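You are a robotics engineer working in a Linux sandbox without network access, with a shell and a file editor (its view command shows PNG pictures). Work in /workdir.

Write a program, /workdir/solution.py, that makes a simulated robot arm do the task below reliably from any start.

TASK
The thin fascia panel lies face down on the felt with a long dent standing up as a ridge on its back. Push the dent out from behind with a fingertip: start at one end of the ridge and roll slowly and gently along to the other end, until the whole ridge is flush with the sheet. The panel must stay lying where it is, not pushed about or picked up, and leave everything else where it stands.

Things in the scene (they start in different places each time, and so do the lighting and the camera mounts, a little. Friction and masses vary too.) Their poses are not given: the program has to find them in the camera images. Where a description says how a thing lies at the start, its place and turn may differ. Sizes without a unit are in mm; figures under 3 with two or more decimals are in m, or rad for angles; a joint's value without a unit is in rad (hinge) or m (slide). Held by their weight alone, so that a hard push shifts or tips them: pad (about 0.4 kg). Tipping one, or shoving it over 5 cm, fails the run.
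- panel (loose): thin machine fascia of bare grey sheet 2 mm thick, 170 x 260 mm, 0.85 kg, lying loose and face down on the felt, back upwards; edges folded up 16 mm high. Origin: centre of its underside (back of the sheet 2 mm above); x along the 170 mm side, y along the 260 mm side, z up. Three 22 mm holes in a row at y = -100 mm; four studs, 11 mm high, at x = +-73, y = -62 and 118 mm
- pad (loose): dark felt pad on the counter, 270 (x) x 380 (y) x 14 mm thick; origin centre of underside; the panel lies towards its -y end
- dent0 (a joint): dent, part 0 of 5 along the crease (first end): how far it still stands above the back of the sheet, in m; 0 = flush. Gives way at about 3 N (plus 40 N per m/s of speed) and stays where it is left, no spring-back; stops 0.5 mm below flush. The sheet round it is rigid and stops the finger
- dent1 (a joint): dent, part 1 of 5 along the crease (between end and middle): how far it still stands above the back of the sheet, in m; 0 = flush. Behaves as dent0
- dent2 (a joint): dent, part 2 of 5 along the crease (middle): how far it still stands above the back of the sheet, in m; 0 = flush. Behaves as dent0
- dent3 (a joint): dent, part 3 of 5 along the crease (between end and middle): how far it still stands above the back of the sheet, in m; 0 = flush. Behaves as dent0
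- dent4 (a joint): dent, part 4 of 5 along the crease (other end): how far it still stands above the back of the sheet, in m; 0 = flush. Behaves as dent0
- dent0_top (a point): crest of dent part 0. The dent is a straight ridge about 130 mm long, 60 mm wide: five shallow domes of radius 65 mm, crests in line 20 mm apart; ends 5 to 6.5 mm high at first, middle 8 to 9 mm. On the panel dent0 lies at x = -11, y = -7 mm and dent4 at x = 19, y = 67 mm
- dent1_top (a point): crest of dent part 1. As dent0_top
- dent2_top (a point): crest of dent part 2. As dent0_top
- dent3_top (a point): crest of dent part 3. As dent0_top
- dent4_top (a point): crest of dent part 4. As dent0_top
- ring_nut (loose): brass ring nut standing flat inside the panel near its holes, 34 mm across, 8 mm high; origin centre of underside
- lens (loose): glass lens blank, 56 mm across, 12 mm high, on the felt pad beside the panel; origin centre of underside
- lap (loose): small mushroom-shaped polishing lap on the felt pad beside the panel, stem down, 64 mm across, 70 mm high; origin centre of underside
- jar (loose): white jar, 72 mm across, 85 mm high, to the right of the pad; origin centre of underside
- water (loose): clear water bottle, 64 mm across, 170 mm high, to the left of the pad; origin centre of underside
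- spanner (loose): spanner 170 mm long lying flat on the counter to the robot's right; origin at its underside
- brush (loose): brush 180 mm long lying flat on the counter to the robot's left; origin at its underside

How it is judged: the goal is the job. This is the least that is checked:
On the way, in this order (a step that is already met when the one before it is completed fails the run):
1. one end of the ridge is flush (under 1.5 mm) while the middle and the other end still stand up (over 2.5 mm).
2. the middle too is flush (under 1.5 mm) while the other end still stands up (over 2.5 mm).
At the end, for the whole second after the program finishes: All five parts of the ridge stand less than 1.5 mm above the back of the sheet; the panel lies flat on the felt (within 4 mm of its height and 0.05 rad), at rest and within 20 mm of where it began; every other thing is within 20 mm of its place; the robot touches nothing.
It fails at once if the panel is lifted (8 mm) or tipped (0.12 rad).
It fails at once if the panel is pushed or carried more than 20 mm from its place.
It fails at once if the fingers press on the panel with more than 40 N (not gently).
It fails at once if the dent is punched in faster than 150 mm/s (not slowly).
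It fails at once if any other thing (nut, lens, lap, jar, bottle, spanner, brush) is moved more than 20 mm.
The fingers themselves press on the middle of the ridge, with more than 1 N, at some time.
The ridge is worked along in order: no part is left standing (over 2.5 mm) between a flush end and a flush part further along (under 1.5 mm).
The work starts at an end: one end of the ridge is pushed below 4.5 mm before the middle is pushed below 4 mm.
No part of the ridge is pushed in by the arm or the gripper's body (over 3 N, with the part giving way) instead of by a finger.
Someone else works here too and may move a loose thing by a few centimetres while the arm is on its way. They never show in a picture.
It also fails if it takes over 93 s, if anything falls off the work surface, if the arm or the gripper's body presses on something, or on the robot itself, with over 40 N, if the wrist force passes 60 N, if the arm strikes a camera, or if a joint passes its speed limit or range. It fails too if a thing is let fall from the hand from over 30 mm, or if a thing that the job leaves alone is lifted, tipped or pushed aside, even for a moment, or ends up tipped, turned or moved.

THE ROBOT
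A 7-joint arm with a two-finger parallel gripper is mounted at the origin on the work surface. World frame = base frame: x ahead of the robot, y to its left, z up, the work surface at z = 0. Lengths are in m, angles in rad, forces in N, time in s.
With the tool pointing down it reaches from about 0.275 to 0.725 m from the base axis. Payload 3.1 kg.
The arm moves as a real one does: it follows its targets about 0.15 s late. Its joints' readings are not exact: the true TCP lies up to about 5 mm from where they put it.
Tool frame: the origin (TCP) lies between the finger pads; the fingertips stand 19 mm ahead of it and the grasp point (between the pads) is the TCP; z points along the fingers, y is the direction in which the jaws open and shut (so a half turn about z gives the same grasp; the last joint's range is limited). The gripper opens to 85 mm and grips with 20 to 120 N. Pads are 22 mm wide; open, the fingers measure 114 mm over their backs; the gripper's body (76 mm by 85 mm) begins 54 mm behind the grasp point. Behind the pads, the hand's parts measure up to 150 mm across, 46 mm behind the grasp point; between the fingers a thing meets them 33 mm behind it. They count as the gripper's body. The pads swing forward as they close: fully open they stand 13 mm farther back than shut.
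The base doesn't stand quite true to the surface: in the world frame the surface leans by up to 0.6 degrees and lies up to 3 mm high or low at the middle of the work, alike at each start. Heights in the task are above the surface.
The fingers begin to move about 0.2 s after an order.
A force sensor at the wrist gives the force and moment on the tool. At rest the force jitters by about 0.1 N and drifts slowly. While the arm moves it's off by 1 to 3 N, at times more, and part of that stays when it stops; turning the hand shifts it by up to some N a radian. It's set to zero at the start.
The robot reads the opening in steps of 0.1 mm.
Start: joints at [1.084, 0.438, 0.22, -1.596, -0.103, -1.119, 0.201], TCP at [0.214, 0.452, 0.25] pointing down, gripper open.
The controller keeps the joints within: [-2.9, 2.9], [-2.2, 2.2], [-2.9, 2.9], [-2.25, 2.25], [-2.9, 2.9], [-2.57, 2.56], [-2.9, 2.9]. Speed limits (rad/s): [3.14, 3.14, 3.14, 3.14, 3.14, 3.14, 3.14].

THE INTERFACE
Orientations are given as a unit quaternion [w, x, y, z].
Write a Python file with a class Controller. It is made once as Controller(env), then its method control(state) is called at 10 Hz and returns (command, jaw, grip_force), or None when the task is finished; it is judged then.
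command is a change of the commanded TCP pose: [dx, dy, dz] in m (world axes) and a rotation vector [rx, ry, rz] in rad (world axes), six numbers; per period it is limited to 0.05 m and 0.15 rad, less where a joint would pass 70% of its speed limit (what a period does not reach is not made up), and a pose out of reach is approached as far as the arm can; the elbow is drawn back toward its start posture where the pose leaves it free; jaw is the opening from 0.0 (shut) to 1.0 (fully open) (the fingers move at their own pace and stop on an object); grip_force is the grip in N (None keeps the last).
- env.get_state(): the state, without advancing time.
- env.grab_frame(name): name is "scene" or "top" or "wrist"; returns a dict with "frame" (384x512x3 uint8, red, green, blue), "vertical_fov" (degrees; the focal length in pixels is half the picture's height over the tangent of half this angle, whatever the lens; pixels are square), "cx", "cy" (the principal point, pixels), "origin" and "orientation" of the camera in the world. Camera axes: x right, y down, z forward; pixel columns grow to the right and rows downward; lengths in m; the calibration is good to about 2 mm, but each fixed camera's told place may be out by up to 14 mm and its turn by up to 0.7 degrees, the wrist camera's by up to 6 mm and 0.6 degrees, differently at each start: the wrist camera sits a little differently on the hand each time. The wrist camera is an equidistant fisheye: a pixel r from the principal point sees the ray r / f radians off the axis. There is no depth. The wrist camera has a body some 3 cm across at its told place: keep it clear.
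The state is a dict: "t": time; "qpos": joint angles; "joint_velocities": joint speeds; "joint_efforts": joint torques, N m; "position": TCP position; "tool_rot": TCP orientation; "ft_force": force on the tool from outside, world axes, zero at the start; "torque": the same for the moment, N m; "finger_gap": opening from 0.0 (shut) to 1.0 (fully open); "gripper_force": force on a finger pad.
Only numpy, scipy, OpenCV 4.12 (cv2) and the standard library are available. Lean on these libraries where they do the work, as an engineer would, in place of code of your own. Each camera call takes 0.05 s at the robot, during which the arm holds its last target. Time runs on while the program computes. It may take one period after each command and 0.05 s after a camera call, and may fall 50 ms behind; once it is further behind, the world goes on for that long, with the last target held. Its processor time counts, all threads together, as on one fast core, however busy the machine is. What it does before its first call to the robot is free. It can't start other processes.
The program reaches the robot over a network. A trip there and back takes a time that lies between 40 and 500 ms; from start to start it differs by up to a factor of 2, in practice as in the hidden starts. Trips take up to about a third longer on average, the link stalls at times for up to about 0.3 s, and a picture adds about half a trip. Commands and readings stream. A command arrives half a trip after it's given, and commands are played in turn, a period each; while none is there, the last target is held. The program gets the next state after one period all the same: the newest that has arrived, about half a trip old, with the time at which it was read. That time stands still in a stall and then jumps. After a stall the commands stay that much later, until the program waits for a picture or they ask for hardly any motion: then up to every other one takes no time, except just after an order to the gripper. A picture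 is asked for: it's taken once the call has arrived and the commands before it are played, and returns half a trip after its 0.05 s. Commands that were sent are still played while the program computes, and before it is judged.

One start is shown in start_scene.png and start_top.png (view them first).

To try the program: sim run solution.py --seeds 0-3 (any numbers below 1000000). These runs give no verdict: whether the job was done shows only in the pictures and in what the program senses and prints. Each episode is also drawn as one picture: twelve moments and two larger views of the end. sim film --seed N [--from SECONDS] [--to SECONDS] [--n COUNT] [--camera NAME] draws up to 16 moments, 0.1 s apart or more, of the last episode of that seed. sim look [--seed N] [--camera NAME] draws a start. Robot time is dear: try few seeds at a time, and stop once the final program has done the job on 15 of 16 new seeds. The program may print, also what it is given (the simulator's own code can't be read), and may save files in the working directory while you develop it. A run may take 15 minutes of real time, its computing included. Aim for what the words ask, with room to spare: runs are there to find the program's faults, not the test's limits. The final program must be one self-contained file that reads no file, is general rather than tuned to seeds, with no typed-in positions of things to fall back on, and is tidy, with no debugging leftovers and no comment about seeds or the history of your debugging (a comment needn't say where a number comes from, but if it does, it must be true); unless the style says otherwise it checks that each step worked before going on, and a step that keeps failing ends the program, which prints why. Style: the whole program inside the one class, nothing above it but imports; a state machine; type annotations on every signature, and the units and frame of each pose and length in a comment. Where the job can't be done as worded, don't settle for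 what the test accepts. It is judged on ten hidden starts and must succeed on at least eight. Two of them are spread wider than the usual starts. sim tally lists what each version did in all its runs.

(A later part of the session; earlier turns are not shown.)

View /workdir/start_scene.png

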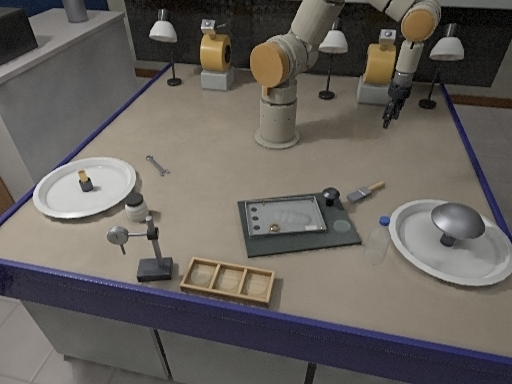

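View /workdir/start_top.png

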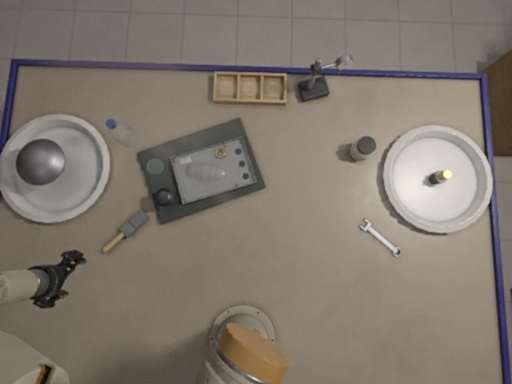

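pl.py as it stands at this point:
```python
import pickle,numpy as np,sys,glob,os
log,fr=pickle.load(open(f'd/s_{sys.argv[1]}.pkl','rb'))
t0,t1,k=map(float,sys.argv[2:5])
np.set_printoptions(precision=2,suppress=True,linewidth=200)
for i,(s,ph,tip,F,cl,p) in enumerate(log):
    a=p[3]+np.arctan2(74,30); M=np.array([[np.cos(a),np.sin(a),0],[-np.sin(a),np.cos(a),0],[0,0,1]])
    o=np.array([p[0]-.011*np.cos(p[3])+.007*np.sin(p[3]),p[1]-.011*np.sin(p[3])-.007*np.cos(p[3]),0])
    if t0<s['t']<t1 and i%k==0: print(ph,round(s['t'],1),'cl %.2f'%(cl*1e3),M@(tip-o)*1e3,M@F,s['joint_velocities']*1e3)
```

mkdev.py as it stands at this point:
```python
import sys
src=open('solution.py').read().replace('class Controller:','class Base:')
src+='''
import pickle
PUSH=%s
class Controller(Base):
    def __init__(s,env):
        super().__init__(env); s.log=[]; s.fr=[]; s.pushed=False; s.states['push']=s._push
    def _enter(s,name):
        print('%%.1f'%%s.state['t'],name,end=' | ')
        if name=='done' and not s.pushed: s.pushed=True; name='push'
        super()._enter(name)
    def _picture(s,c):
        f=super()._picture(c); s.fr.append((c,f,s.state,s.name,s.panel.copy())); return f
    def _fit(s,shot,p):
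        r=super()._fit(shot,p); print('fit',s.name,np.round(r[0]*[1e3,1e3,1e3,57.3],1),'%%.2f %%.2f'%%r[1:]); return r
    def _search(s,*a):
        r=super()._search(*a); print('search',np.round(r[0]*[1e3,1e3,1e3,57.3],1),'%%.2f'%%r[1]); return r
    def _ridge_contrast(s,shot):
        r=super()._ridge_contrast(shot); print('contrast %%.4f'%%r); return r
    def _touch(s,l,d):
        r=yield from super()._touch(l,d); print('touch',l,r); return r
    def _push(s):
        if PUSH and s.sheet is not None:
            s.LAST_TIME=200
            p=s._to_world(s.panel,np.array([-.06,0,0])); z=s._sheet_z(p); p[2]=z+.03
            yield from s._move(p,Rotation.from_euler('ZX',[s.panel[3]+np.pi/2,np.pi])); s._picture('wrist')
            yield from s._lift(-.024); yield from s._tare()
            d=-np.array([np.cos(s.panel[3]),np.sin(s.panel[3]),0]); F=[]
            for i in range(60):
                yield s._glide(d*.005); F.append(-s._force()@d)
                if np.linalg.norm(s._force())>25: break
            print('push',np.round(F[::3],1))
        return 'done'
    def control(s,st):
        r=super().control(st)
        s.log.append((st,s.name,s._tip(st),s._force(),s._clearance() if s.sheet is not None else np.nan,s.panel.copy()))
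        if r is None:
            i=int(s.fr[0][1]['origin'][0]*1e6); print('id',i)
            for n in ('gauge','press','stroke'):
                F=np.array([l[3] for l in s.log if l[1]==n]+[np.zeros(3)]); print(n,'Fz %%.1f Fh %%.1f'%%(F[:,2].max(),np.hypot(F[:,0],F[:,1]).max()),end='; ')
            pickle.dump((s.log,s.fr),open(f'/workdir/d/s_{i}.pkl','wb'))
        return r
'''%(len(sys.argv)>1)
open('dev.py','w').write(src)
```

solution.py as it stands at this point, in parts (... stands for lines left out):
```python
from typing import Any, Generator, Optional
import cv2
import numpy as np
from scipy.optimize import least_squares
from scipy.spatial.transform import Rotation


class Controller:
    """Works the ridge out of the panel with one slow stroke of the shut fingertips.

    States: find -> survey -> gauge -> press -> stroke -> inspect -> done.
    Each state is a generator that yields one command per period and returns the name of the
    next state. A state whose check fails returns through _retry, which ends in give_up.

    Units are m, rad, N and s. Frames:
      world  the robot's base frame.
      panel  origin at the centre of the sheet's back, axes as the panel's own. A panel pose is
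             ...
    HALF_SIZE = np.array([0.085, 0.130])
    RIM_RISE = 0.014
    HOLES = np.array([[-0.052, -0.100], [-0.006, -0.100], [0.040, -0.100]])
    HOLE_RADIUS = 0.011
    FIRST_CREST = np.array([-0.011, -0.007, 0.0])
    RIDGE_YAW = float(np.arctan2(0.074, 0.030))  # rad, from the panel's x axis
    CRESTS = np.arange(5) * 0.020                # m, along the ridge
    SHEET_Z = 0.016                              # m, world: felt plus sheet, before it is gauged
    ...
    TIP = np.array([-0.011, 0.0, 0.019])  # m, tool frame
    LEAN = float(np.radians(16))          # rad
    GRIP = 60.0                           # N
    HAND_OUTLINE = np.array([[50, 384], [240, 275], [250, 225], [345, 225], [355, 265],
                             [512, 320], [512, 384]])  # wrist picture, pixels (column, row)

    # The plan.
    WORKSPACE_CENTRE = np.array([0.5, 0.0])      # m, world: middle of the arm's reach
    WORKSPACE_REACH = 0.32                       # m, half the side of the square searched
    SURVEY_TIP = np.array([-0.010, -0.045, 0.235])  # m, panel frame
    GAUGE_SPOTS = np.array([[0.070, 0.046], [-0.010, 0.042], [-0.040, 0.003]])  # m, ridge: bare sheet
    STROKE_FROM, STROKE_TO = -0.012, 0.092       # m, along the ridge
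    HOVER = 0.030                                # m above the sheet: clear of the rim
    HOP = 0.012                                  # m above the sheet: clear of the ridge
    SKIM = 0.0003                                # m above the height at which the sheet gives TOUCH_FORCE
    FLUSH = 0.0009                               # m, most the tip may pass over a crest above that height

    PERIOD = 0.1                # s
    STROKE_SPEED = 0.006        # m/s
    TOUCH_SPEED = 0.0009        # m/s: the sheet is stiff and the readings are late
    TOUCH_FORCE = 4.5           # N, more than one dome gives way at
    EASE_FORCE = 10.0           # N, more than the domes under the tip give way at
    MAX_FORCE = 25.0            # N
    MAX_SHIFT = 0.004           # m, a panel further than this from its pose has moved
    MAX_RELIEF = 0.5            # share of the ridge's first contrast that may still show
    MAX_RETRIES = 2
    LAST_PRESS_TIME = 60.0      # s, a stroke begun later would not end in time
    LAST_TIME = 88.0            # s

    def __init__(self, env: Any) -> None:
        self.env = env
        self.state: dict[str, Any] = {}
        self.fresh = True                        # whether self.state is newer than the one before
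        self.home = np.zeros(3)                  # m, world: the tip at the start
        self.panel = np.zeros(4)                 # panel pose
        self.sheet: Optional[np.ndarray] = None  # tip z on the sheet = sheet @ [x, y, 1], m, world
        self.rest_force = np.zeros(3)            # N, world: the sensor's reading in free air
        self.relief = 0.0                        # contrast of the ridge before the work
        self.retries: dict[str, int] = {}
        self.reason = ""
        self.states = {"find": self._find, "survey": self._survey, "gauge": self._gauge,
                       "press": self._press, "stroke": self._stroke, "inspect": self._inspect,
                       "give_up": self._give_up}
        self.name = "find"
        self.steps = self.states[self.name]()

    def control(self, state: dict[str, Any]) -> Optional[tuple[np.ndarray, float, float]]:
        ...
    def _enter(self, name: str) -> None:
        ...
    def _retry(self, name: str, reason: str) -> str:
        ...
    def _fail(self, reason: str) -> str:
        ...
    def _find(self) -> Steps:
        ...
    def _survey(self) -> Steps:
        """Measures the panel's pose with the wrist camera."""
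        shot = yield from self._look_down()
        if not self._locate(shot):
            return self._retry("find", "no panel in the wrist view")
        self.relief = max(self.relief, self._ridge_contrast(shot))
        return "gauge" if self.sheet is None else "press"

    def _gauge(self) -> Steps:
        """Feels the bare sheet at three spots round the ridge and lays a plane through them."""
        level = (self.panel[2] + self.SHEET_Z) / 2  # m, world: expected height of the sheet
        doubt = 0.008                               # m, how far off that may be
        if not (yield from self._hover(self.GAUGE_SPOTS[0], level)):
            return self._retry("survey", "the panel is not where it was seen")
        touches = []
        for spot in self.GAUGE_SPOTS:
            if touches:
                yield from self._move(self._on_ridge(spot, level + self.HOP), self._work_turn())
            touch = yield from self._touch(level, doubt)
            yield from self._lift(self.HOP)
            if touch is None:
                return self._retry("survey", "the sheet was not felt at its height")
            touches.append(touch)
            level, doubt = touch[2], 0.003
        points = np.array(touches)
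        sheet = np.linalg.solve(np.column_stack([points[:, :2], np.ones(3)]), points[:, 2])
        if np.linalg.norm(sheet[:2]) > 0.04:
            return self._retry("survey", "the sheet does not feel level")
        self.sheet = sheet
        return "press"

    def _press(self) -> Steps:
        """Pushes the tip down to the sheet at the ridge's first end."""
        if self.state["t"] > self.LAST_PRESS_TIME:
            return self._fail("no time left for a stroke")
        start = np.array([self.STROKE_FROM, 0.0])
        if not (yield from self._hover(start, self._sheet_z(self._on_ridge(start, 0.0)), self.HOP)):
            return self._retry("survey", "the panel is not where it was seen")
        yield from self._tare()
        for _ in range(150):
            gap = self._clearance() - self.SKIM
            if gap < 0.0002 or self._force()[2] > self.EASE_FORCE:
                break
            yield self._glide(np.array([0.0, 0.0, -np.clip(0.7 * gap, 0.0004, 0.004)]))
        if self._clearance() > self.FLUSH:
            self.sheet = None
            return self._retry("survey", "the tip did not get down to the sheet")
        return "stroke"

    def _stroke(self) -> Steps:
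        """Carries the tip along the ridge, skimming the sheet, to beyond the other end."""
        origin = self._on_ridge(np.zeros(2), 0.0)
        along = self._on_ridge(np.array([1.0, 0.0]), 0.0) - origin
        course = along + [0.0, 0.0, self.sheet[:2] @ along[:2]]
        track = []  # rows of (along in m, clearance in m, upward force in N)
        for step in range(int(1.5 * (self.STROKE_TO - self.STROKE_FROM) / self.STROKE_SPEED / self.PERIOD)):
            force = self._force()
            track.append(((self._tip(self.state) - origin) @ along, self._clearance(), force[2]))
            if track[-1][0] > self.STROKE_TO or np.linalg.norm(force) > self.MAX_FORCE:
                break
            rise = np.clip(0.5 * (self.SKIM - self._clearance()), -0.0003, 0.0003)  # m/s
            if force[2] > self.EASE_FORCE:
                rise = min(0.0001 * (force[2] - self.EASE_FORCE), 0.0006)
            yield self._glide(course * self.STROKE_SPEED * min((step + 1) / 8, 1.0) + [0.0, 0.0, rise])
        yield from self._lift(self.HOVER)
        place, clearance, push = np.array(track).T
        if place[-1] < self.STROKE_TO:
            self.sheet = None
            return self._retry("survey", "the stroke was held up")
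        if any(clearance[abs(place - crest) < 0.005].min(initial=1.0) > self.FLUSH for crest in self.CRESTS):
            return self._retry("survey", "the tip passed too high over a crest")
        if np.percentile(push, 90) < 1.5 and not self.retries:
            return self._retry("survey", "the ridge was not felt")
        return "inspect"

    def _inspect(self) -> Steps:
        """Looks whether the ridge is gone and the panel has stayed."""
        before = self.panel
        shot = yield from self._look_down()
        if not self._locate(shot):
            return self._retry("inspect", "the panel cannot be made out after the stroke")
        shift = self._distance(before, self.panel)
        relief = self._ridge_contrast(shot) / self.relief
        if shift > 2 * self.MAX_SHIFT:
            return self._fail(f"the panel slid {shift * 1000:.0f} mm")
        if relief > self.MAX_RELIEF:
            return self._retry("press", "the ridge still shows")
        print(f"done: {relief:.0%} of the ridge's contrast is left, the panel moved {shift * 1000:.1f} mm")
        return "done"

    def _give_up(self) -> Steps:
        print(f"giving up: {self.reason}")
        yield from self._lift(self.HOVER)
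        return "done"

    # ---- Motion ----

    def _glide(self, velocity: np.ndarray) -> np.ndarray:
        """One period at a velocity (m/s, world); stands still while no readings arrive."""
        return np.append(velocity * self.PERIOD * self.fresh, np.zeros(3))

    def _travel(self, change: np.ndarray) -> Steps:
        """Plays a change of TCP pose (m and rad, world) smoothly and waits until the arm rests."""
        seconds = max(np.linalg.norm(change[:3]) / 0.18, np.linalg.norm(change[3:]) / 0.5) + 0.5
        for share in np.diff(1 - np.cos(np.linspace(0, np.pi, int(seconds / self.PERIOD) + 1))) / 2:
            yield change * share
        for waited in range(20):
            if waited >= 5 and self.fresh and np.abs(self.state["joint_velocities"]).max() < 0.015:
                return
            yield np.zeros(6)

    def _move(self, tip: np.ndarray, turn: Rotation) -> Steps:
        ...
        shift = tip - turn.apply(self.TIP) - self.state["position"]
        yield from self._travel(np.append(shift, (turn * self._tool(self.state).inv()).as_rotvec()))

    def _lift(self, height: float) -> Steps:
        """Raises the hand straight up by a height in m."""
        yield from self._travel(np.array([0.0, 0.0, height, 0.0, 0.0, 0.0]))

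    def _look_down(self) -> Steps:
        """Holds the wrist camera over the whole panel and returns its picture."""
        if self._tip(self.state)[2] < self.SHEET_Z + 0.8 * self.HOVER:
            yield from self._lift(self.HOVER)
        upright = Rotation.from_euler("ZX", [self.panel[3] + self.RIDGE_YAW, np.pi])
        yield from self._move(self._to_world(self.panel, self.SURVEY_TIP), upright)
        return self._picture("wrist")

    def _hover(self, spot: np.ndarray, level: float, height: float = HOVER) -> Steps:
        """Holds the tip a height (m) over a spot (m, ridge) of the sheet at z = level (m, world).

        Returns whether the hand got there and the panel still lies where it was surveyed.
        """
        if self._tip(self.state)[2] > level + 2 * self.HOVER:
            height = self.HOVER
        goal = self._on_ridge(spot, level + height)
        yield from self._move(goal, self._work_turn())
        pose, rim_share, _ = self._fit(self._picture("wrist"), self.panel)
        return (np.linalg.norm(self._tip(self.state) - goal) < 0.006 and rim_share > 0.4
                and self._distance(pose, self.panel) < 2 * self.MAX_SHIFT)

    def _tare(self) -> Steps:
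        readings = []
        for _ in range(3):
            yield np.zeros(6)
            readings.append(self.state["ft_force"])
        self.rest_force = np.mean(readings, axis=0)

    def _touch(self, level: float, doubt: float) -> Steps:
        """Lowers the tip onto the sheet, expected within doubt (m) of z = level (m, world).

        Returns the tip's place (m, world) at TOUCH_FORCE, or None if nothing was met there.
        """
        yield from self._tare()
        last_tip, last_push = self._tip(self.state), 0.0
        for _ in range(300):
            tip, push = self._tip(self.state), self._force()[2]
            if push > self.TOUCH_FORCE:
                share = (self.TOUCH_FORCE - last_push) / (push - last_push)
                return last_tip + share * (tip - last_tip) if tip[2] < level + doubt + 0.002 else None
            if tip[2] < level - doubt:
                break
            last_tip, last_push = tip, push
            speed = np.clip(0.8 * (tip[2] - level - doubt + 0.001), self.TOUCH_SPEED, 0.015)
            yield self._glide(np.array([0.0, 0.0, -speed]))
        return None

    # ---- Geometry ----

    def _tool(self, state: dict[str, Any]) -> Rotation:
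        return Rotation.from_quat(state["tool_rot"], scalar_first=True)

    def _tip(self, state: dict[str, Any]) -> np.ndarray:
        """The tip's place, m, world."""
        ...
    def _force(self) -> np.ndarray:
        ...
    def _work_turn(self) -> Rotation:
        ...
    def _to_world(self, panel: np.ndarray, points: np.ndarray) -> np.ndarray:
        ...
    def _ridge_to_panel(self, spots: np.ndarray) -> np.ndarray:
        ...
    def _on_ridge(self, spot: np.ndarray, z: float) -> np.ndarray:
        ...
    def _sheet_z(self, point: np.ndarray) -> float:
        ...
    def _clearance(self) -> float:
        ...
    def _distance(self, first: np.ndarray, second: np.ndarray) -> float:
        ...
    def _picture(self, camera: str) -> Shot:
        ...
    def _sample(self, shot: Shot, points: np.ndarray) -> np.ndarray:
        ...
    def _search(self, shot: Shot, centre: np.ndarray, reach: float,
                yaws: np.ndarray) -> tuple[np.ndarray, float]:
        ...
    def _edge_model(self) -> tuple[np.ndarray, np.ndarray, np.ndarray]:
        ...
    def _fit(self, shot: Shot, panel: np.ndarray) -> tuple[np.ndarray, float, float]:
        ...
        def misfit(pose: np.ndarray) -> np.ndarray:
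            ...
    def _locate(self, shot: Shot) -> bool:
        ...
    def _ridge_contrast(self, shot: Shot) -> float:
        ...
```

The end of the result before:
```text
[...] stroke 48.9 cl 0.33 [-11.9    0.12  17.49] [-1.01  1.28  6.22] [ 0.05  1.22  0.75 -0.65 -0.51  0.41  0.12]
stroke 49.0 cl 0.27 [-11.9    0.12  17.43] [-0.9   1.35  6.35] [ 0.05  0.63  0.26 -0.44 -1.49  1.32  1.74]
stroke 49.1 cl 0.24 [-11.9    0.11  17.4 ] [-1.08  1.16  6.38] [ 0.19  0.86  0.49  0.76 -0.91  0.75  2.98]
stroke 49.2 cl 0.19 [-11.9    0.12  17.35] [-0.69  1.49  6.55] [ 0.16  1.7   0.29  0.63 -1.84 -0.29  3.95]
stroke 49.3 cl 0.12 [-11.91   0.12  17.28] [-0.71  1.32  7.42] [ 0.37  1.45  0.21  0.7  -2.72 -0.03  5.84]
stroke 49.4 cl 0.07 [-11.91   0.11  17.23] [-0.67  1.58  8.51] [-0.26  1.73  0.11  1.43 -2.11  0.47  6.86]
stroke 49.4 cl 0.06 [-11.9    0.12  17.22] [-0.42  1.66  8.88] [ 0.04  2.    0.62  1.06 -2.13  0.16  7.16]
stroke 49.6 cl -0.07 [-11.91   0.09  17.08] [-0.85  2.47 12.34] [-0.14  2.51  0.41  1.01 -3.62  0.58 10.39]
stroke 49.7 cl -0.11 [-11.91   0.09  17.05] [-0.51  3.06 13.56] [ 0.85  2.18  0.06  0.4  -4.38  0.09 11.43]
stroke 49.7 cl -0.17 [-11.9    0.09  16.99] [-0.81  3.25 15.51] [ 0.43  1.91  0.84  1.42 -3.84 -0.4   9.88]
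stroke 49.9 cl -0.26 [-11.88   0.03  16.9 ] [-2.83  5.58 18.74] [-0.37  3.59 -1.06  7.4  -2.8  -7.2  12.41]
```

```bash
cd /workdir; cat > ed.py <<'E'
s=open('solution.py').read()
def rep(a,b):
    global s
    assert s.count(a)==1,a
    s=s.replace(a,b)
def between(a,b,new):
    global s
    i=s.index(a); j=s.index(b,i); s=s[:i]+new+s[j:]
rep('gauge -> press -> stroke','gauge -> line_up -> stroke')
rep('"press": self._press,','"line_up": self._line_up,')
rep('is None else "press"','is None else "line_up"')
rep('self._retry("press", "the ridge still','self._retry("line_up", "the ridge still')
rep('[-0.040, 0.003]])','[-0.042, 0.003]])')
rep('STROKE_FROM, STROKE_TO = -0.012, 0.092 ','STROKE_FROM, STROKE_TO = -0.055, 0.092 ')
rep('''    SKIM = ''','''    RUN_IN = 0.0035                              # m above the sheet, where the stroke begins
    SKIM = ''')
rep('STROKE_SPEED = 0.006 ','STROKE_SPEED = 0.007 ')
rep('LAST_PRESS_TIME = 60.0      #','LAST_STROKE_TIME = 62.0     #')
between('    def _gauge(','        points = np.array(touches)','''    def _gauge(self) -> Steps:
        """Feels the bare sheet at three spots round the ridge and lays a plane through them."""
        level, doubt = self.SHEET_Z, 0.008  # m: the sheet's expected z (world), and its tolerance
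        if not (yield from self._hover(self.GAUGE_SPOTS[0], level + self.HOVER)):
            return self._retry("survey", "the panel is not where it was seen")
        touches = []
        for spot in self.GAUGE_SPOTS:
            yield from self._hop(self._on_ridge(spot, level + doubt))
            touch = yield from self._touch(level - doubt)
            if touch is None:
                return self._retry("survey", "the sheet was not felt")
            touches.append(touch)
            level, doubt = touch[2], 0.003
''')
between('''        self.sheet = sheet
''','        origin = self._on_ridge(np.zeros(2)','''        self.sheet = sheet
        return "line_up"

    def _line_up(self) -> Steps:
        """Holds the tip just above the sheet, short of the ridge's first end."""
        if self.state["t"] > self.LAST_STROKE_TIME:
            return self._fail("no time left for a stroke")
        start = np.array([self.STROKE_FROM, 0.0])
        level = self._sheet_z(self._on_ridge(start, 0.0))
        height = self.HOVER if self._clearance() > self.HOVER else self.HOP
        if not (yield from self._hover(start, level + height)):
            return self._retry("survey", "the panel is not where it was seen")
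        yield from self._hop(self._on_ridge(start, level + self.RUN_IN))
        yield from self._tare()
        return "stroke"

    def _stroke(self) -> Steps:
        """Carries the tip over the ridge from end to end, skimming the sheet.

        The stroke begins in the air and sinks to the sheet on the move: a joint that has to
        reverse sticks for a moment, and the tip dips meanwhile.
        """
''')
rep("self._clearance()), -0.0003, 0.0003)","self._clearance()), -0.0008, 0.0004)")
rep("np.clip(0.5 * (self.SKIM","np.clip(0.6 * (self.SKIM")
rep('''            self.sheet = None
            return self._retry("survey", "the stroke was held up")''','''            return self._retry("survey", "the stroke was held up")''')
between('    def _travel(','    def _look_down','''    def _play(self, change: np.ndarray) -> Steps:
        """Commands a change of TCP pose (m and rad, world) with a smooth start and stop."""
        seconds = max(np.linalg.norm(change[:3]) / 0.18, np.linalg.norm(change[3:]) / 0.5) + 0.5
        for share in np.diff(1 - np.cos(np.linspace(0, np.pi, int(seconds / self.PERIOD) + 1))) / 2:
            yield change * share

    def _settle(self) -> Steps:
        """Waits until the commands have been played and the tip is at rest."""
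        for waited in range(20):
            before = self.state
            yield np.zeros(6)
            moved = np.linalg.norm(self._tip(self.state) - self._tip(before))
            if waited >= 5 and moved < 0.004 * (self.state["t"] - before["t"]):
                return

    def _move(self, tip: np.ndarray, turn: Rotation) -> Steps:
        """Brings the tip to a point (m, world) with the tool so turned (world), rising first if
        it is down among the domes."""
        shift = tip - turn.apply(self.TIP) - self.state["position"]
        rotation = (turn * self._tool(self.state).inv()).as_rotvec()
        if self._tip(self.state)[2] < self.SHEET_Z + self.HOP:
            yield from self._play(self.HOP * self.UP)
            shift[2] -= self.HOP
        yield from self._play(np.append(shift, rotation))
        yield from self._settle()

    def _hop(self, tip: np.ndarray) -> Steps:
        """Brings the tip down to a point (m, world) from above, clear of the domes on the way."""
        shift = tip - self._tip(self.state)
        rise = self.HOP if np.linalg.norm(shift[:2]) > 0.006 else 0.0
        if rise:
            yield from self._play(rise * self.UP)
            yield from self._play(np.append(shift[:2], np.zeros(4)))
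        yield from self._play((shift[2] - rise) * self.UP)
        yield from self._settle()

    def _lift(self) -> Steps:
        """Raises the hand straight up, clear of the panel."""
        yield from self._play(self.HOVER * self.UP)
        yield from self._settle()

''')
s=s.replace('self._lift(self.HOVER)','self._lift()')
rep('''    PERIOD = 0.1 ''','''    UP = np.array([0.0, 0.0, 1.0, 0.0, 0.0, 0.0])  # a command of 1 m along world z
    PERIOD = 0.1 ''')
rep('''        if self._tip(self.state)[2] < self.SHEET_Z + 0.8 * self.HOVER:
            yield from self._lift()
''','')
between('    def _hover(','        yield from self._move(goal','''    def _hover(self, spot: np.ndarray, z: float) -> Steps:
        """Holds the tip at height z (m, world) over a spot (m, ridge frame).

        Returns whether the hand got there and the panel still lies where it was surveyed.
        """
        goal = self._on_ridge(spot, z)
''')
between('    def _touch(','    # ---- Geometry','''    def _touch(self, lowest: float) -> Steps:
        """Lowers the tip slowly onto the sheet, no further than z = lowest (m, world).

        Returns the tip's place (m, world) at TOUCH_FORCE, or None if it met nothing.
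        """
        yield from self._tare()
        last_tip, last_push = self._tip(self.state), 0.0
        for _ in range(int((last_tip[2] - lowest) / self.TOUCH_SPEED / self.PERIOD) + 15):
            tip, push = self._tip(self.state), self._force()[2]
            if push > self.TOUCH_FORCE:
                return last_tip + (tip - last_tip) * (self.TOUCH_FORCE - last_push) / (push - last_push)
            last_tip, last_push = tip, push
            yield self._glide(np.array([0.0, 0.0, -self.TOUCH_SPEED]))
        return None

''')
open('solution.py','w').write(s)
s=open('mkdev.py').read()
s=s.replace("_touch(s,l,d)","_touch(s,l)").replace("_touch(l,d)","_touch(l)").replace("yield from s._lift(-.024)","yield from s._play(-.024*s.UP); yield from s._settle()").replace("'press'","'line_up'")
open('mkdev.py','w').write(s)
E
python3 ed.py; python3 mkdev.py push; sim run dev.py --seeds 10-12
```

```text
seed 10: ran (73.61 s, 0.54 s of it while the program computed)
  peaks (forces smoothed over 0.04 s; joint_speed as a share of its limit): {'wrist_N': 10.38, 'joint_speed': 0.21}
  printed:
    search [ 564. -100.   16.  335.] 0.85
    0.0 survey | search [ 560. -100.   16.  339.] 0.60
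    fit survey [ 559.4 -102.5   18.   338.1] 1.00 0.95
    fit survey [ 559.4 -102.6   18.1  518.1] 1.00 0.00
    contrast 0.0223
    6.2 gauge | fit gauge [ 561.4 -102.9   15.8  338.1] 1.00 0.00
    touch 0.008 [ 0.56264309 -0.0225836   0.0179835 ]
    touch 0.01498350319753498 [ 0.50904174 -0.08281484  0.01764315]
    touch 0.01464314694025546 [ 0.51563362 -0.13362559  0.01801131]
    31.6 line_up | fit line_up [ 561.2 -102.7   15.7  338.2] 1.00 1.00
    35.1 stroke | 58.3 inspect | search [563.4 -98.5  16.  338.1] 0.60
    fit inspect [ 559.3 -102.9   17.8  338. ] 0.96 0.96
    fit inspect [ 559.3 -103.1   18.   518.1] 1.00 0.00
    contrast 0.0035
    done: 16% of the ridge's contrast is left, the panel moved 0.4 mm
    60.7 done | push [-0.2 -0.   0.2  0.1  0.9  4.5  4.4  4.1  4.6  4.6  4.8  4.2  4.6  4.4
      4.7  4.5  4.3  4.6  4.5  4.4]
    72.0 done | id 309917
    gauge Fz 9.5 Fh 3.4; line_up Fz 8.6 Fh 3.0; stroke Fz 7.0 Fh 8.4; 
seed 11: ran (85.65 s, 0.75 s of it while the program computed)
  peaks (forces smoothed over 0.04 s; joint_speed as a share of its limit): {'wrist_N': 16.29, 'joint_speed': 0.3}
  printed:
    search [ 444. -108.   16.  305.] 0.90
    0.0 survey | search [ 460. -116.   16.  305.] 0.63
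    fit survey [ 456.3 -115.7   18.3  304.1] 1.00 0.83
    fit survey [ 456.4 -115.6   18.   484.1] 1.00 0.00
    contrast 0.0170
    5.6 gauge | fit gauge [ 457.  -113.1   16.6  304. ] 1.00 0.00
    touch 0.008 [ 0.50352295 -0.05100248  0.0175623 ]
    touch 0.014562302656979456 [ 0.42538029 -0.07133564  0.01665185]
    touch 0.013651853257953046 [ 0.40306861 -0.11650447  0.01664435]
    32.0 line_up | fit line_up [ 457.7 -113.8   15.8  304. ] 0.00 1.00
    the panel is not where it was seen: back to survey
    33.6 survey | search [ 460.3 -115.7   16.   304.1] 0.61
    fit survey [ 456.2 -115.6   17.8  304.1] 1.00 0.96
    fit survey [ 456.2 -115.7   18.1  484.1] 1.00 0.00
    contrast 0.0175
    37.2 line_up | fit line_up [ 457.5 -114.1   16.   304. ] 1.00 1.00
    42.3 stroke | 65.6 inspect | search [ 504.2 -103.6   16.   302.1] 0.60
    fit inspect [506.  -98.8  18.3 303. ] 0.95 0.00
    fit inspect [506.2 -98.7  18.3 483.1] 0.97 0.06
    the panel cannot be made out after the stroke: back to inspect
    68.1 inspect | search [ 504.2 -103.6   16.   302.1] 0.60
    fit inspect [506.2 -98.6  18.4 303.1] 1.00 0.00
    fit inspect [506.3 -98.6  18.7 483.1] 0.96 0.06
    the panel cannot be made out after the stroke: back to inspect
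    69.9 inspect | search [ 504.2 -103.6   16.   302.1] 0.60
    fit inspect [506.1 -98.7  18.6 303.1] 0.96 0.02
    fit inspect [506.4 -98.5  18.6 483.1] 0.96 0.06
    71.5 give_up | giving up: the panel cannot be made out after the stroke
    73.2 done | push [0.3 0.5 2.3 1.8 1.7 2.7 3.1 3.5 3.7 3.6 4.  4.5 5.  5.3 6.2 6.6 7.4 7.9
     8.6 7.5]
    84.0 done | id 275091
    gauge Fz 11.8 Fh 4.7; line_up Fz 11.7 Fh 4.5; stroke Fz 9.7 Fh 10.0; 
seed 12: ran (82.72 s, 0.53 s of it while the program computed)
  peaks (forces smoothed over 0.04 s; joint_speed as a share of its limit): {'wrist_N': 10.28, 'joint_speed': 0.27}
  printed:
    search [556. 132.  16. 345.] 0.88
    0.0 survey | search [556. 128.  16. 345.] 0.66
    fit survey [558.8 124.4  23.2 344.7] 0.92 1.00
    fit survey [558.8 124.2  23.5 524.7] 0.88 0.00
    contrast 0.0161
    5.0 gauge | fit gauge [558.9 123.6  22.4 344.8] 1.00 0.00
    touch 0.008 [0.55279361 0.20424156 0.01705237]
    touch 0.014052369188271081 [0.50652462 0.13803934 0.01667324]
    touch 0.013673244199371184 [0.51864431 0.08903845 0.01696918]
    31.9 line_up | fit line_up [559.8 123.5  22.3 344.8] 0.00 1.00
    the panel is not where it was seen: back to survey
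    33.6 survey | search [554.8 128.4  16.  344.7] 0.66
    fit survey [558.8 124.3  23.1 344.7] 0.92 1.00
    fit survey [558.8 124.3  23.2 524.7] 0.92 0.00
    contrast 0.0162
    37.4 line_up | fit line_up [559.6 123.4  22.4 344.8] 1.00 0.91
    43.3 stroke | 66.7 inspect | search [554.8 128.3  16.  344.7] 0.66
    fit inspect [558.8 124.2  23.2 344.7] 1.00 0.98
    fit inspect [558.8 124.2  23.3 524.7] 0.92 0.00
    contrast 0.0038
    done: 23% of the ridge's contrast is left, the panel moved 0.1 mm
    69.2 done | push [ 0.2  0.2  0.1  0.1 -0.1  0.3  0.3  0.2  0.3  0.9  1.7  4.1  4.8  5.
      5.2  5.   5.4  5.4  5.1  5.3]
    80.9 done | id 287993
    gauge Fz 9.7 Fh 2.9; line_up Fz 9.0 Fh 3.5; stroke Fz 6.5 Fh 5.9; 
seed 10 drawn, picture: /workdir/pics/film_11_10.png
seed 11 drawn, picture: /workdir/pics/film_11_11.png
seed 12 drawn, picture: /workdir/pics/film_11_12.png
3 run
```

```bash
cd /workdir; python3 pl.py 275091 42 66 3 | cut -c1-75;python3 pl.py 309917 35 58 4 | cut -c1-75; python3 -c "
import pickle,cv2,numpy as np
log,fr=pickle.load(open('d/s_275091.pkl','rb'))
im=[f[1]['frame'][...,::-1] for f in fr[1:7]]
cv2.imwrite('m.png',np.vstack([np.hstack(im[:3]),np.hstack(im[3:6])]))"
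```

View /workdir/m.png

```text
line_up 42.1 cl 3.36 [-54.98  -0.13  19.87] [-0.29  0.01  0.05] [-0.25 -0.8
stroke 42.4 cl 3.34 [-54.93  -0.03  19.86] [ 0.12 -0.17 -0.04] [-0.03 -0.25
stroke 42.7 cl 3.33 [-54.93  -0.    19.84] [0.03 0.12 0.27] [-0.05  3.15 -0
stroke 43.0 cl 2.75 [-55.31   0.28  19.26] [-0.08 -0.18  0.02] [-0.1   3.07
stroke 43.3 cl 2.17 [-55.56   0.52  18.67] [-0.2   0.37 -0.22] [-0.68  7.71
stroke 43.6 cl 2.49 [-51.25  -0.58  19.05] [-0.46 -0.41 -0.57] [ 29.76  10.
stroke 43.9 cl 2.22 [-49.38   0.1   18.8 ] [-0.23 -0.31 -0.12] [ 20.85   9.
stroke 44.2 cl 1.98 [-47.37   0.16  18.58] [ 0.12 -0.22 -0.12] [ 19.54   9.
stroke 44.5 cl 1.76 [-45.38   0.09  18.39] [-0.23  0.03 -0.13] [ 19.51   9.
stroke 44.8 cl 1.51 [-43.17   0.08  18.16] [-0.07 -0.23 -0.13] [ 18.73   9.
stroke 45.1 cl 1.32 [-41.47   0.08  17.99] [ 0.3  -0.12 -0.29] [ 16.24   8.
stroke 45.4 cl 1.07 [-39.2    0.07  17.77] [-0.18 -0.35 -0.04] [ 18.92   8.
stroke 45.7 cl 0.87 [-36.98   0.08  17.59] [-0.37 -0.6  -0.33] [ 18.45   8.
stroke 46.0 cl 0.73 [-34.89   0.07  17.47] [ 0.08  0.18 -0.75] [ 19.09   8.
stroke 46.3 cl 0.61 [-32.73   0.07  17.38] [-0.33 -0.34 -0.09] [ 19.3    8.
stroke 46.6 cl 0.53 [-30.87   0.07  17.33] [ 0.11 -0.11 -0.07] [ 17.88   8.
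stroke 46.9 cl 0.47 [-28.59   0.07  17.29] [-0.02 -0.24 -0.1 ] [ 17.78   8.
stroke 47.2 cl 0.42 [-26.67   0.08  17.26] [ 0.29 -0.08 -0.49] [ 18.68   8.
stroke 47.5 cl 0.33 [-25.1    0.12  17.19] [-3.22  0.75  2.75] [ 18.73   8.
stroke 47.8 cl 0.35 [-22.33   0.1   17.24] [-2.99  0.06  2.41] [ 18.51   7.
stroke 48.1 cl 0.36 [-20.21   0.09  17.28] [-3.27  0.18  2.17] [ 17.83   7.
stroke 48.4 cl 0.35 [-18.02   0.07  17.3 ] [-3.06 -0.01  2.43] [ 17.85   7.
stroke 48.7 cl 0.34 [-15.91   0.07  17.31] [-3.22 -0.37  2.37] [ 17.32   7.
stroke 49.0 cl 0.34 [-13.93   0.07  17.33] [-2.86 -0.18  2.75] [ 16.83   7.
stroke 49.3 cl 0.33 [-12.04   0.07  17.35] [-2.94  0.16  3.11] [ 16.61   8.
stroke 49.6 cl 0.32 [-9.8   0.07 17.36] [-3.06  0.24  2.68] [ 16.97   7.38 
stroke 49.9 cl 0.22 [-8.58  0.11 17.27] [-6.1   0.17  5.63] [ 15.61   8.53 
stroke 50.2 cl 0.31 [-6.39  0.04 17.39] [-4.52  0.25  5.43] [ 14.68   7.89 
stroke 50.5 cl 0.30 [-3.93  0.05 17.41] [-4.53 -0.37  5.96] [ 14.92   8.02 
stroke 50.8 cl 0.28 [-1.99  0.07 17.41] [-5.45 -0.46  4.99] [ 15.15   6.99 
stroke 51.1 cl 0.26 [ 0.27  0.08 17.42] [-5.18  0.02  5.24] [ 13.65   7.43 
stroke 51.4 cl 0.25 [ 2.34  0.11 17.43] [-5.22 -0.    5.68] [ 14.16   7.57 
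stroke 51.7 cl 0.24 [ 4.63  0.12 17.44] [-5.67 -0.23  5.29] [ 11.36   6.77 
stroke 52.0 cl 0.11 [ 5.18  0.14 17.33] [-8.86  0.29  8.96] [ 14.72   7.74 
stroke 52.3 cl 0.13 [ 7.69  0.18 17.37] [-7.97 -0.04  8.89] [ 12.92   6.39 
stroke 52.6 cl 0.13 [ 9.56  0.21 17.39] [-7.92  0.58  7.52] [ 12.29   7.31 
stroke 52.9 cl 0.13 [11.9   0.24 17.42] [-7.96 -0.14  7.72] [ 11.26   6.64 
stroke 53.2 cl 0.14 [14.01  0.26 17.45] [-8.05 -0.    7.02] [ 11.17   6.61 
stroke 53.5 cl 0.14 [16.17  0.28 17.49] [-7.99 -0.08  7.07] [ 10.92   6.54 
stroke 53.8 cl 0.15 [18.28  0.3  17.52] [-7.46  0.47  7.02] [ 10.59   6.95 
stroke 54.1 cl 0.16 [19.53  0.31 17.54] [-7.64 -0.01  7.17] [  7.23   4.47 
stroke 54.4 cl 0.15 [20.76  0.31 17.54] [-8.04  0.11  7.62] [  5.15   2.98 
stroke 54.7 cl 0.18 [23.48  0.37 17.61] [-7.35 -0.48  6.7 ] [ 10.56   6.64 
stroke 55.0 cl 0.17 [25.4   0.36 17.62] [-7.67  0.11  6.42] [  9.52   6.59 
stroke 55.3 cl 0.18 [27.48  0.37 17.65] [-7.3   0.21  6.4 ] [  8.88   6.68 
stroke 55.6 cl 0.18 [29.5   0.38 17.67] [-7.07  0.11  6.35] [  8.15   6.2  
stroke 55.9 cl 0.18 [31.72  0.4  17.7 ] [-7.12 -0.12  5.78] [  8.19   6.33 
stroke 56.2 cl 0.16 [32.95  0.4  17.69] [-8.32 -0.31  7.1 ] [  8.71   5.49 
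stroke 56.5 cl 0.17 [35.58  0.4  17.74] [-7.59  0.06  6.55] [  7.66   6.56 
stroke 56.8 cl 0.17 [37.67  0.4  17.76] [-7.9  -0.22  6.78] [  8.82   5.45 
stroke 57.1 cl 0.18 [39.76  0.41 17.79] [-7.83 -0.06  7.07] [  7.84   6.19 
stroke 57.4 cl 0.18 [41.6   0.42 17.81] [-7.35  0.05  6.35] [  6.72   6.42 
stroke 57.7 cl 0.38 [44.75  0.26 18.06] [-5.83  1.09  5.23] [  6.67   6.77 
stroke 58.0 cl 0.35 [46.68  0.23 18.05] [-5.39  0.53  5.  ] [  7.27   6.32 
stroke 58.3 cl 0.45 [49.09  0.15 18.18] [-3.86  0.58  4.5 ] [  9.45   5.56 
stroke 58.6 cl 0.47 [51.14  0.06 18.22] [-4.94  0.02  5.51] [  6.92   6.13 
stroke 58.9 cl 0.44 [53.24  0.02 18.22] [-5.13  0.09  5.02] [  6.96   6.05 
stroke 59.2 cl 0.39 [55.18 -0.   18.19] [-5.12  0.07  5.7 ] [  6.1    5.91 
stroke 59.5 cl 0.35 [57.35 -0.04 18.18] [-5.25  0.02  5.13] [  6.23   6.19 
stroke 59.8 cl 0.33 [59.47 -0.07 18.18] [-5.05 -0.17  5.45] [  6.46   6.3  
stroke 60.1 cl 0.50 [62.02 -0.2  18.38] [-2.79  0.08  2.7 ] [  6.61   5.93 
stroke 60.4 cl 0.73 [64.35 -0.38 18.64] [-2.42  0.16  2.72] [  6.05   6.25 
stroke 60.7 cl 0.78 [66.38 -0.48 18.71] [-2.76  0.27  2.49] [  6.38   6.89 
stroke 61.0 cl 0.77 [69.   -0.29 18.73] [-2.82 -0.71  3.61] [  7.08   4.74 
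stroke 61.3 cl 0.54 [70.05 -0.19 18.51] [-5.18 -0.35  5.36] [  6.7    8.44 
stroke 61.6 cl 0.41 [72.2  -0.18 18.41] [-5.08  0.31  5.9 ] [  5.93   8.04 
stroke 61.9 cl 0.34 [74.09 -0.24 18.36] [-5.13  0.1   5.7 ] [  5.53   6.93 
stroke 62.2 cl 0.27 [76.6  -0.09 18.32] [-5.33 -0.12  5.94] [  5.15   7.43 
stroke 62.5 cl 0.24 [78.63 -0.05 18.32] [-4.79  0.15  5.31] [  5.48   7.35 
stroke 62.8 cl 0.30 [81.41  0.01 18.41] [-3.09 -0.02  3.23] [  6.2    6.83 
stroke 63.1 cl 0.33 [83.65  0.13 18.46] [-2.96 -0.09  2.29] [  5.88   6.35 
stroke 63.4 cl 0.37 [85.81  0.09 18.53] [-2.9   0.16  2.22] [  5.43   6.83 
stroke 63.6 cl 0.37 [86.91  0.07 18.54] [-2.77  0.24  2.54] [  4.91   6.71 
stroke 64.0 cl 0.46 [89.88  0.04 18.66] [-2.25 -0.34  2.82] [  4.64   7.56 
stroke 64.3 cl 0.38 [92.08  0.02 18.61] [-2.17 -0.22  3.06] [  5.21   7.59 
stroke 64.6 cl 0.27 [93.72  0.11 18.52] [-3.51  0.18  4.1 ] [  3.13   6.4  
stroke 64.9 cl 0.49 [95.21  0.33 18.75] [-0.24 -1.05  1.39] [  0.41  -2.36 
stroke 65.2 cl 17.21 [95.51  1.2  35.47] [ 0.69 -0.07 -0.19] [   2.85 -179.
stroke 65.5 cl 30.03 [96.49  0.68 48.31] [-0.16 -0.29 -0.23] [ -0.6   -5.93
inspect 65.8 cl 30.54 [96.5   0.17 48.82] [-0.31 -0.64 -0.3 ] [  0.26  -4.5
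stroke 35.2 cl 3.28 [-55.02   0.66  21.26] [-0.15  0.11  0.25] [-0.28  0.88
stroke 35.6 cl 3.14 [-55.37   0.61  21.11] [ 0.09 -0.04  0.2 ] [-0.65  2.2 
stroke 36.0 cl 2.58 [-54.52   1.16  20.55] [-0.12  0.22  0.15] [16.75  6.01
stroke 36.4 cl 2.65 [-51.18   0.39  20.65] [ 0.11 -0.22 -0.08] [14.8   5.19
stroke 36.8 cl 2.37 [-48.22   0.32  20.38] [-0.44 -0.17 -0.13] [14.76  4.5 
stroke 37.1 cl 2.10 [-45.85   0.28  20.12] [-0.41 -0.3   0.5 ] [13.81  5.75
stroke 37.6 cl 1.74 [-42.63   0.28  19.77] [-0.18  0.38 -0.48] [13.7   5.1 
stroke 38.0 cl 1.43 [-39.94   0.28  19.48] [ 0.19  0.44 -0.46] [13.85  4.61
stroke 38.4 cl 1.11 [-37.03   0.26  19.17] [-0.13 -0.08 -0.21] [13.73  5.04
stroke 38.8 cl 0.87 [-34.26   0.21  18.94] [-0.11 -0.06 -0.19] [13.95  5.24
stroke 39.2 cl 0.70 [-31.48   0.09  18.79] [-0.15  0.19  0.19] [13.56  3.75
stroke 39.6 cl 0.59 [-28.55  -0.06  18.69] [-0.48  0.21 -0.22] [13.72  4.36
stroke 40.0 cl 0.47 [-25.92   0.32  18.58] [-0.82  0.31  0.39] [12.77  3.1 
stroke 40.4 cl 0.47 [-23.91   0.12  18.6 ] [-2.77  0.21  2.77] [13.83  4.21
stroke 40.8 cl 0.37 [-20.74   0.21  18.51] [-3.28  0.01  3.26] [13.28  4.31
stroke 41.2 cl 0.31 [-17.96   0.28  18.46] [-3.24 -0.15  2.77] [12.77  3.28
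stroke 41.6 cl 0.31 [-15.13   0.22  18.47] [-3.48 -0.43  2.67] [12.57  4.09
stroke 41.9 cl 0.33 [-12.27   0.26  18.51] [-3.33 -0.41  2.89] [14.32  3.11
stroke 42.4 cl 0.41 [-9.72  0.18 18.6 ] [-5.61 -0.01  5.31] [11.68  3.89  0
stroke 42.8 cl 0.39 [-6.92  0.11 18.6 ] [-5.37  0.01  5.49] [12.23  3.96 -0
stroke 43.2 cl 0.36 [-4.48  0.08 18.58] [-5.1  -0.15  5.74] [12.42  3.89  0
stroke 43.6 cl 0.34 [-1.44  0.1  18.58] [-5.64 -0.05  6.15] [12.03  4.26 -0
stroke 44.0 cl 0.33 [ 1.88  0.13 18.58] [-4.03 -0.14  3.97] [14.43  5.45  4
stroke 44.4 cl 0.22 [ 3.91  0.29 18.48] [-8.45 -0.24  6.98] [  8.36   3.34 
stroke 44.8 cl 0.22 [ 6.76  0.25 18.49] [-6.08 -0.32  6.22] [10.92  3.36 -0
stroke 45.2 cl 0.25 [ 9.77  0.29 18.53] [-5.45 -0.33  6.18] [15.83  4.34  2
stroke 45.6 cl 0.25 [12.61  0.35 18.55] [-5.02 -0.32  6.16] [10.97  3.88  0
stroke 46.0 cl 0.24 [15.45  0.38 18.55] [-5.33 -0.04  5.93] [11.23  4.07  1
stroke 46.4 cl 0.24 [18.29  0.4  18.57] [-5.49 -0.24  6.1 ] [11.36  4.76 -0
stroke 46.8 cl 0.27 [21.56  0.42 18.61] [-3.82 -0.74  4.84] [12.76  4.3   2
stroke 47.2 cl 0.23 [24.51  0.54 18.58] [-3.14 -0.09  3.05] [11.31  4.36  1
stroke 47.5 cl 0.29 [26.33  0.45 18.65] [-5.08  0.56  5.19] [ 9.95  2.82 -1
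stroke 48.0 cl 0.37 [29.15  0.15 18.75] [-6.63  0.06  6.02] [ 9.43  4.08  5
stroke 48.4 cl 0.46 [32.63  0.09 18.86] [-5.08  0.13  5.68] [10.56  4.18  0
stroke 48.8 cl 0.42 [35.3   0.09 18.83] [-5.09 -0.55  5.04] [10.52  4.87  1
stroke 49.2 cl 0.37 [38.13  0.1  18.79] [-5.13 -0.06  5.9 ] [11.5   5.    0
stroke 49.6 cl 0.35 [40.86  0.11 18.78] [-4.23 -0.21  6.08] [11.47  4.79  6
stroke 50.0 cl 0.23 [44.02  0.34 18.68] [-3.31  0.16  4.03] [11.22  4.94  1
stroke 50.4 cl 0.17 [46.83  0.49 18.62] [-3.42  0.17  3.38] [11.3   4.71  1
stroke 50.8 cl 0.26 [49.95  0.42 18.73] [-1.98 -0.35  2.93] [12.94  4.27  2
stroke 51.1 cl 0.31 [51.32  0.26 18.79] [-5.68  0.18  5.52] [10.62  4.17 -0
stroke 51.6 cl 0.37 [54.24  0.08 18.86] [-5.28  0.31  5.61] [ 5.22  3.11 -0
stroke 52.0 cl 0.36 [56.81  0.05 18.87] [-5.46 -0.24  5.49] [10.2   5.54  2
stroke 52.3 cl 0.34 [59.08  0.04 18.86] [-5.18 -0.22  6.11] [10.44  5.33  1
stroke 52.7 cl 0.33 [62.41  0.11 18.86] [-4.03 -0.09  4.61] [10.74  5.29  2
stroke 53.2 cl 0.19 [65.7   0.47 18.74] [-3.12 -0.25  3.68] [10.29  5.29  1
stroke 53.5 cl 0.19 [68.16  0.49 18.75] [-2.57  0.48  3.2 ] [ 9.94  5.5   2
stroke 54.0 cl 0.29 [71.38  0.39 18.86] [-2.27  0.39  2.31] [ 9.61  5.31  1
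stroke 54.4 cl 0.30 [74.25  0.36 18.89] [-2.36  0.07  2.73] [10.71  5.69  1
stroke 54.8 cl 0.29 [76.92  0.37 18.89] [-2.12  0.14  2.86] [10.63  5.13  2
stroke 55.2 cl 0.29 [79.91  0.37 18.91] [-2.96 -0.16  2.99] [ 9.84  4.71  1
stroke 55.6 cl 0.26 [82.75  0.46 18.89] [-1.23 -0.1   1.68] [ 9.41  5.89  1
stroke 56.0 cl 0.22 [85.53  0.5  18.86] [-0.61 -0.31  0.48] [10.39  4.64  2
stroke 56.4 cl 0.28 [88.2   0.4  18.94] [-0.05 -0.15 -0.31] [ 9.05  5.57  2
stroke 56.8 cl 0.32 [91.1   0.37 18.99] [-0.12 -0.04  0.19] [ 9.91  5.7   1
stroke 57.2 cl 0.33 [93.84  0.36 19.01] [ 0.05 -0.14  0.1 ] [ 9.95  5.84  2
stroke 57.6 cl 1.86 [94.04  3.33 20.51] [ 0.34 -0.04 -0.75] [   1.32  -99.2
stroke 58.0 cl 29.47 [97.52  1.53 48.16] [0.14 0.36 0.06] [-12.4  -28.77
```

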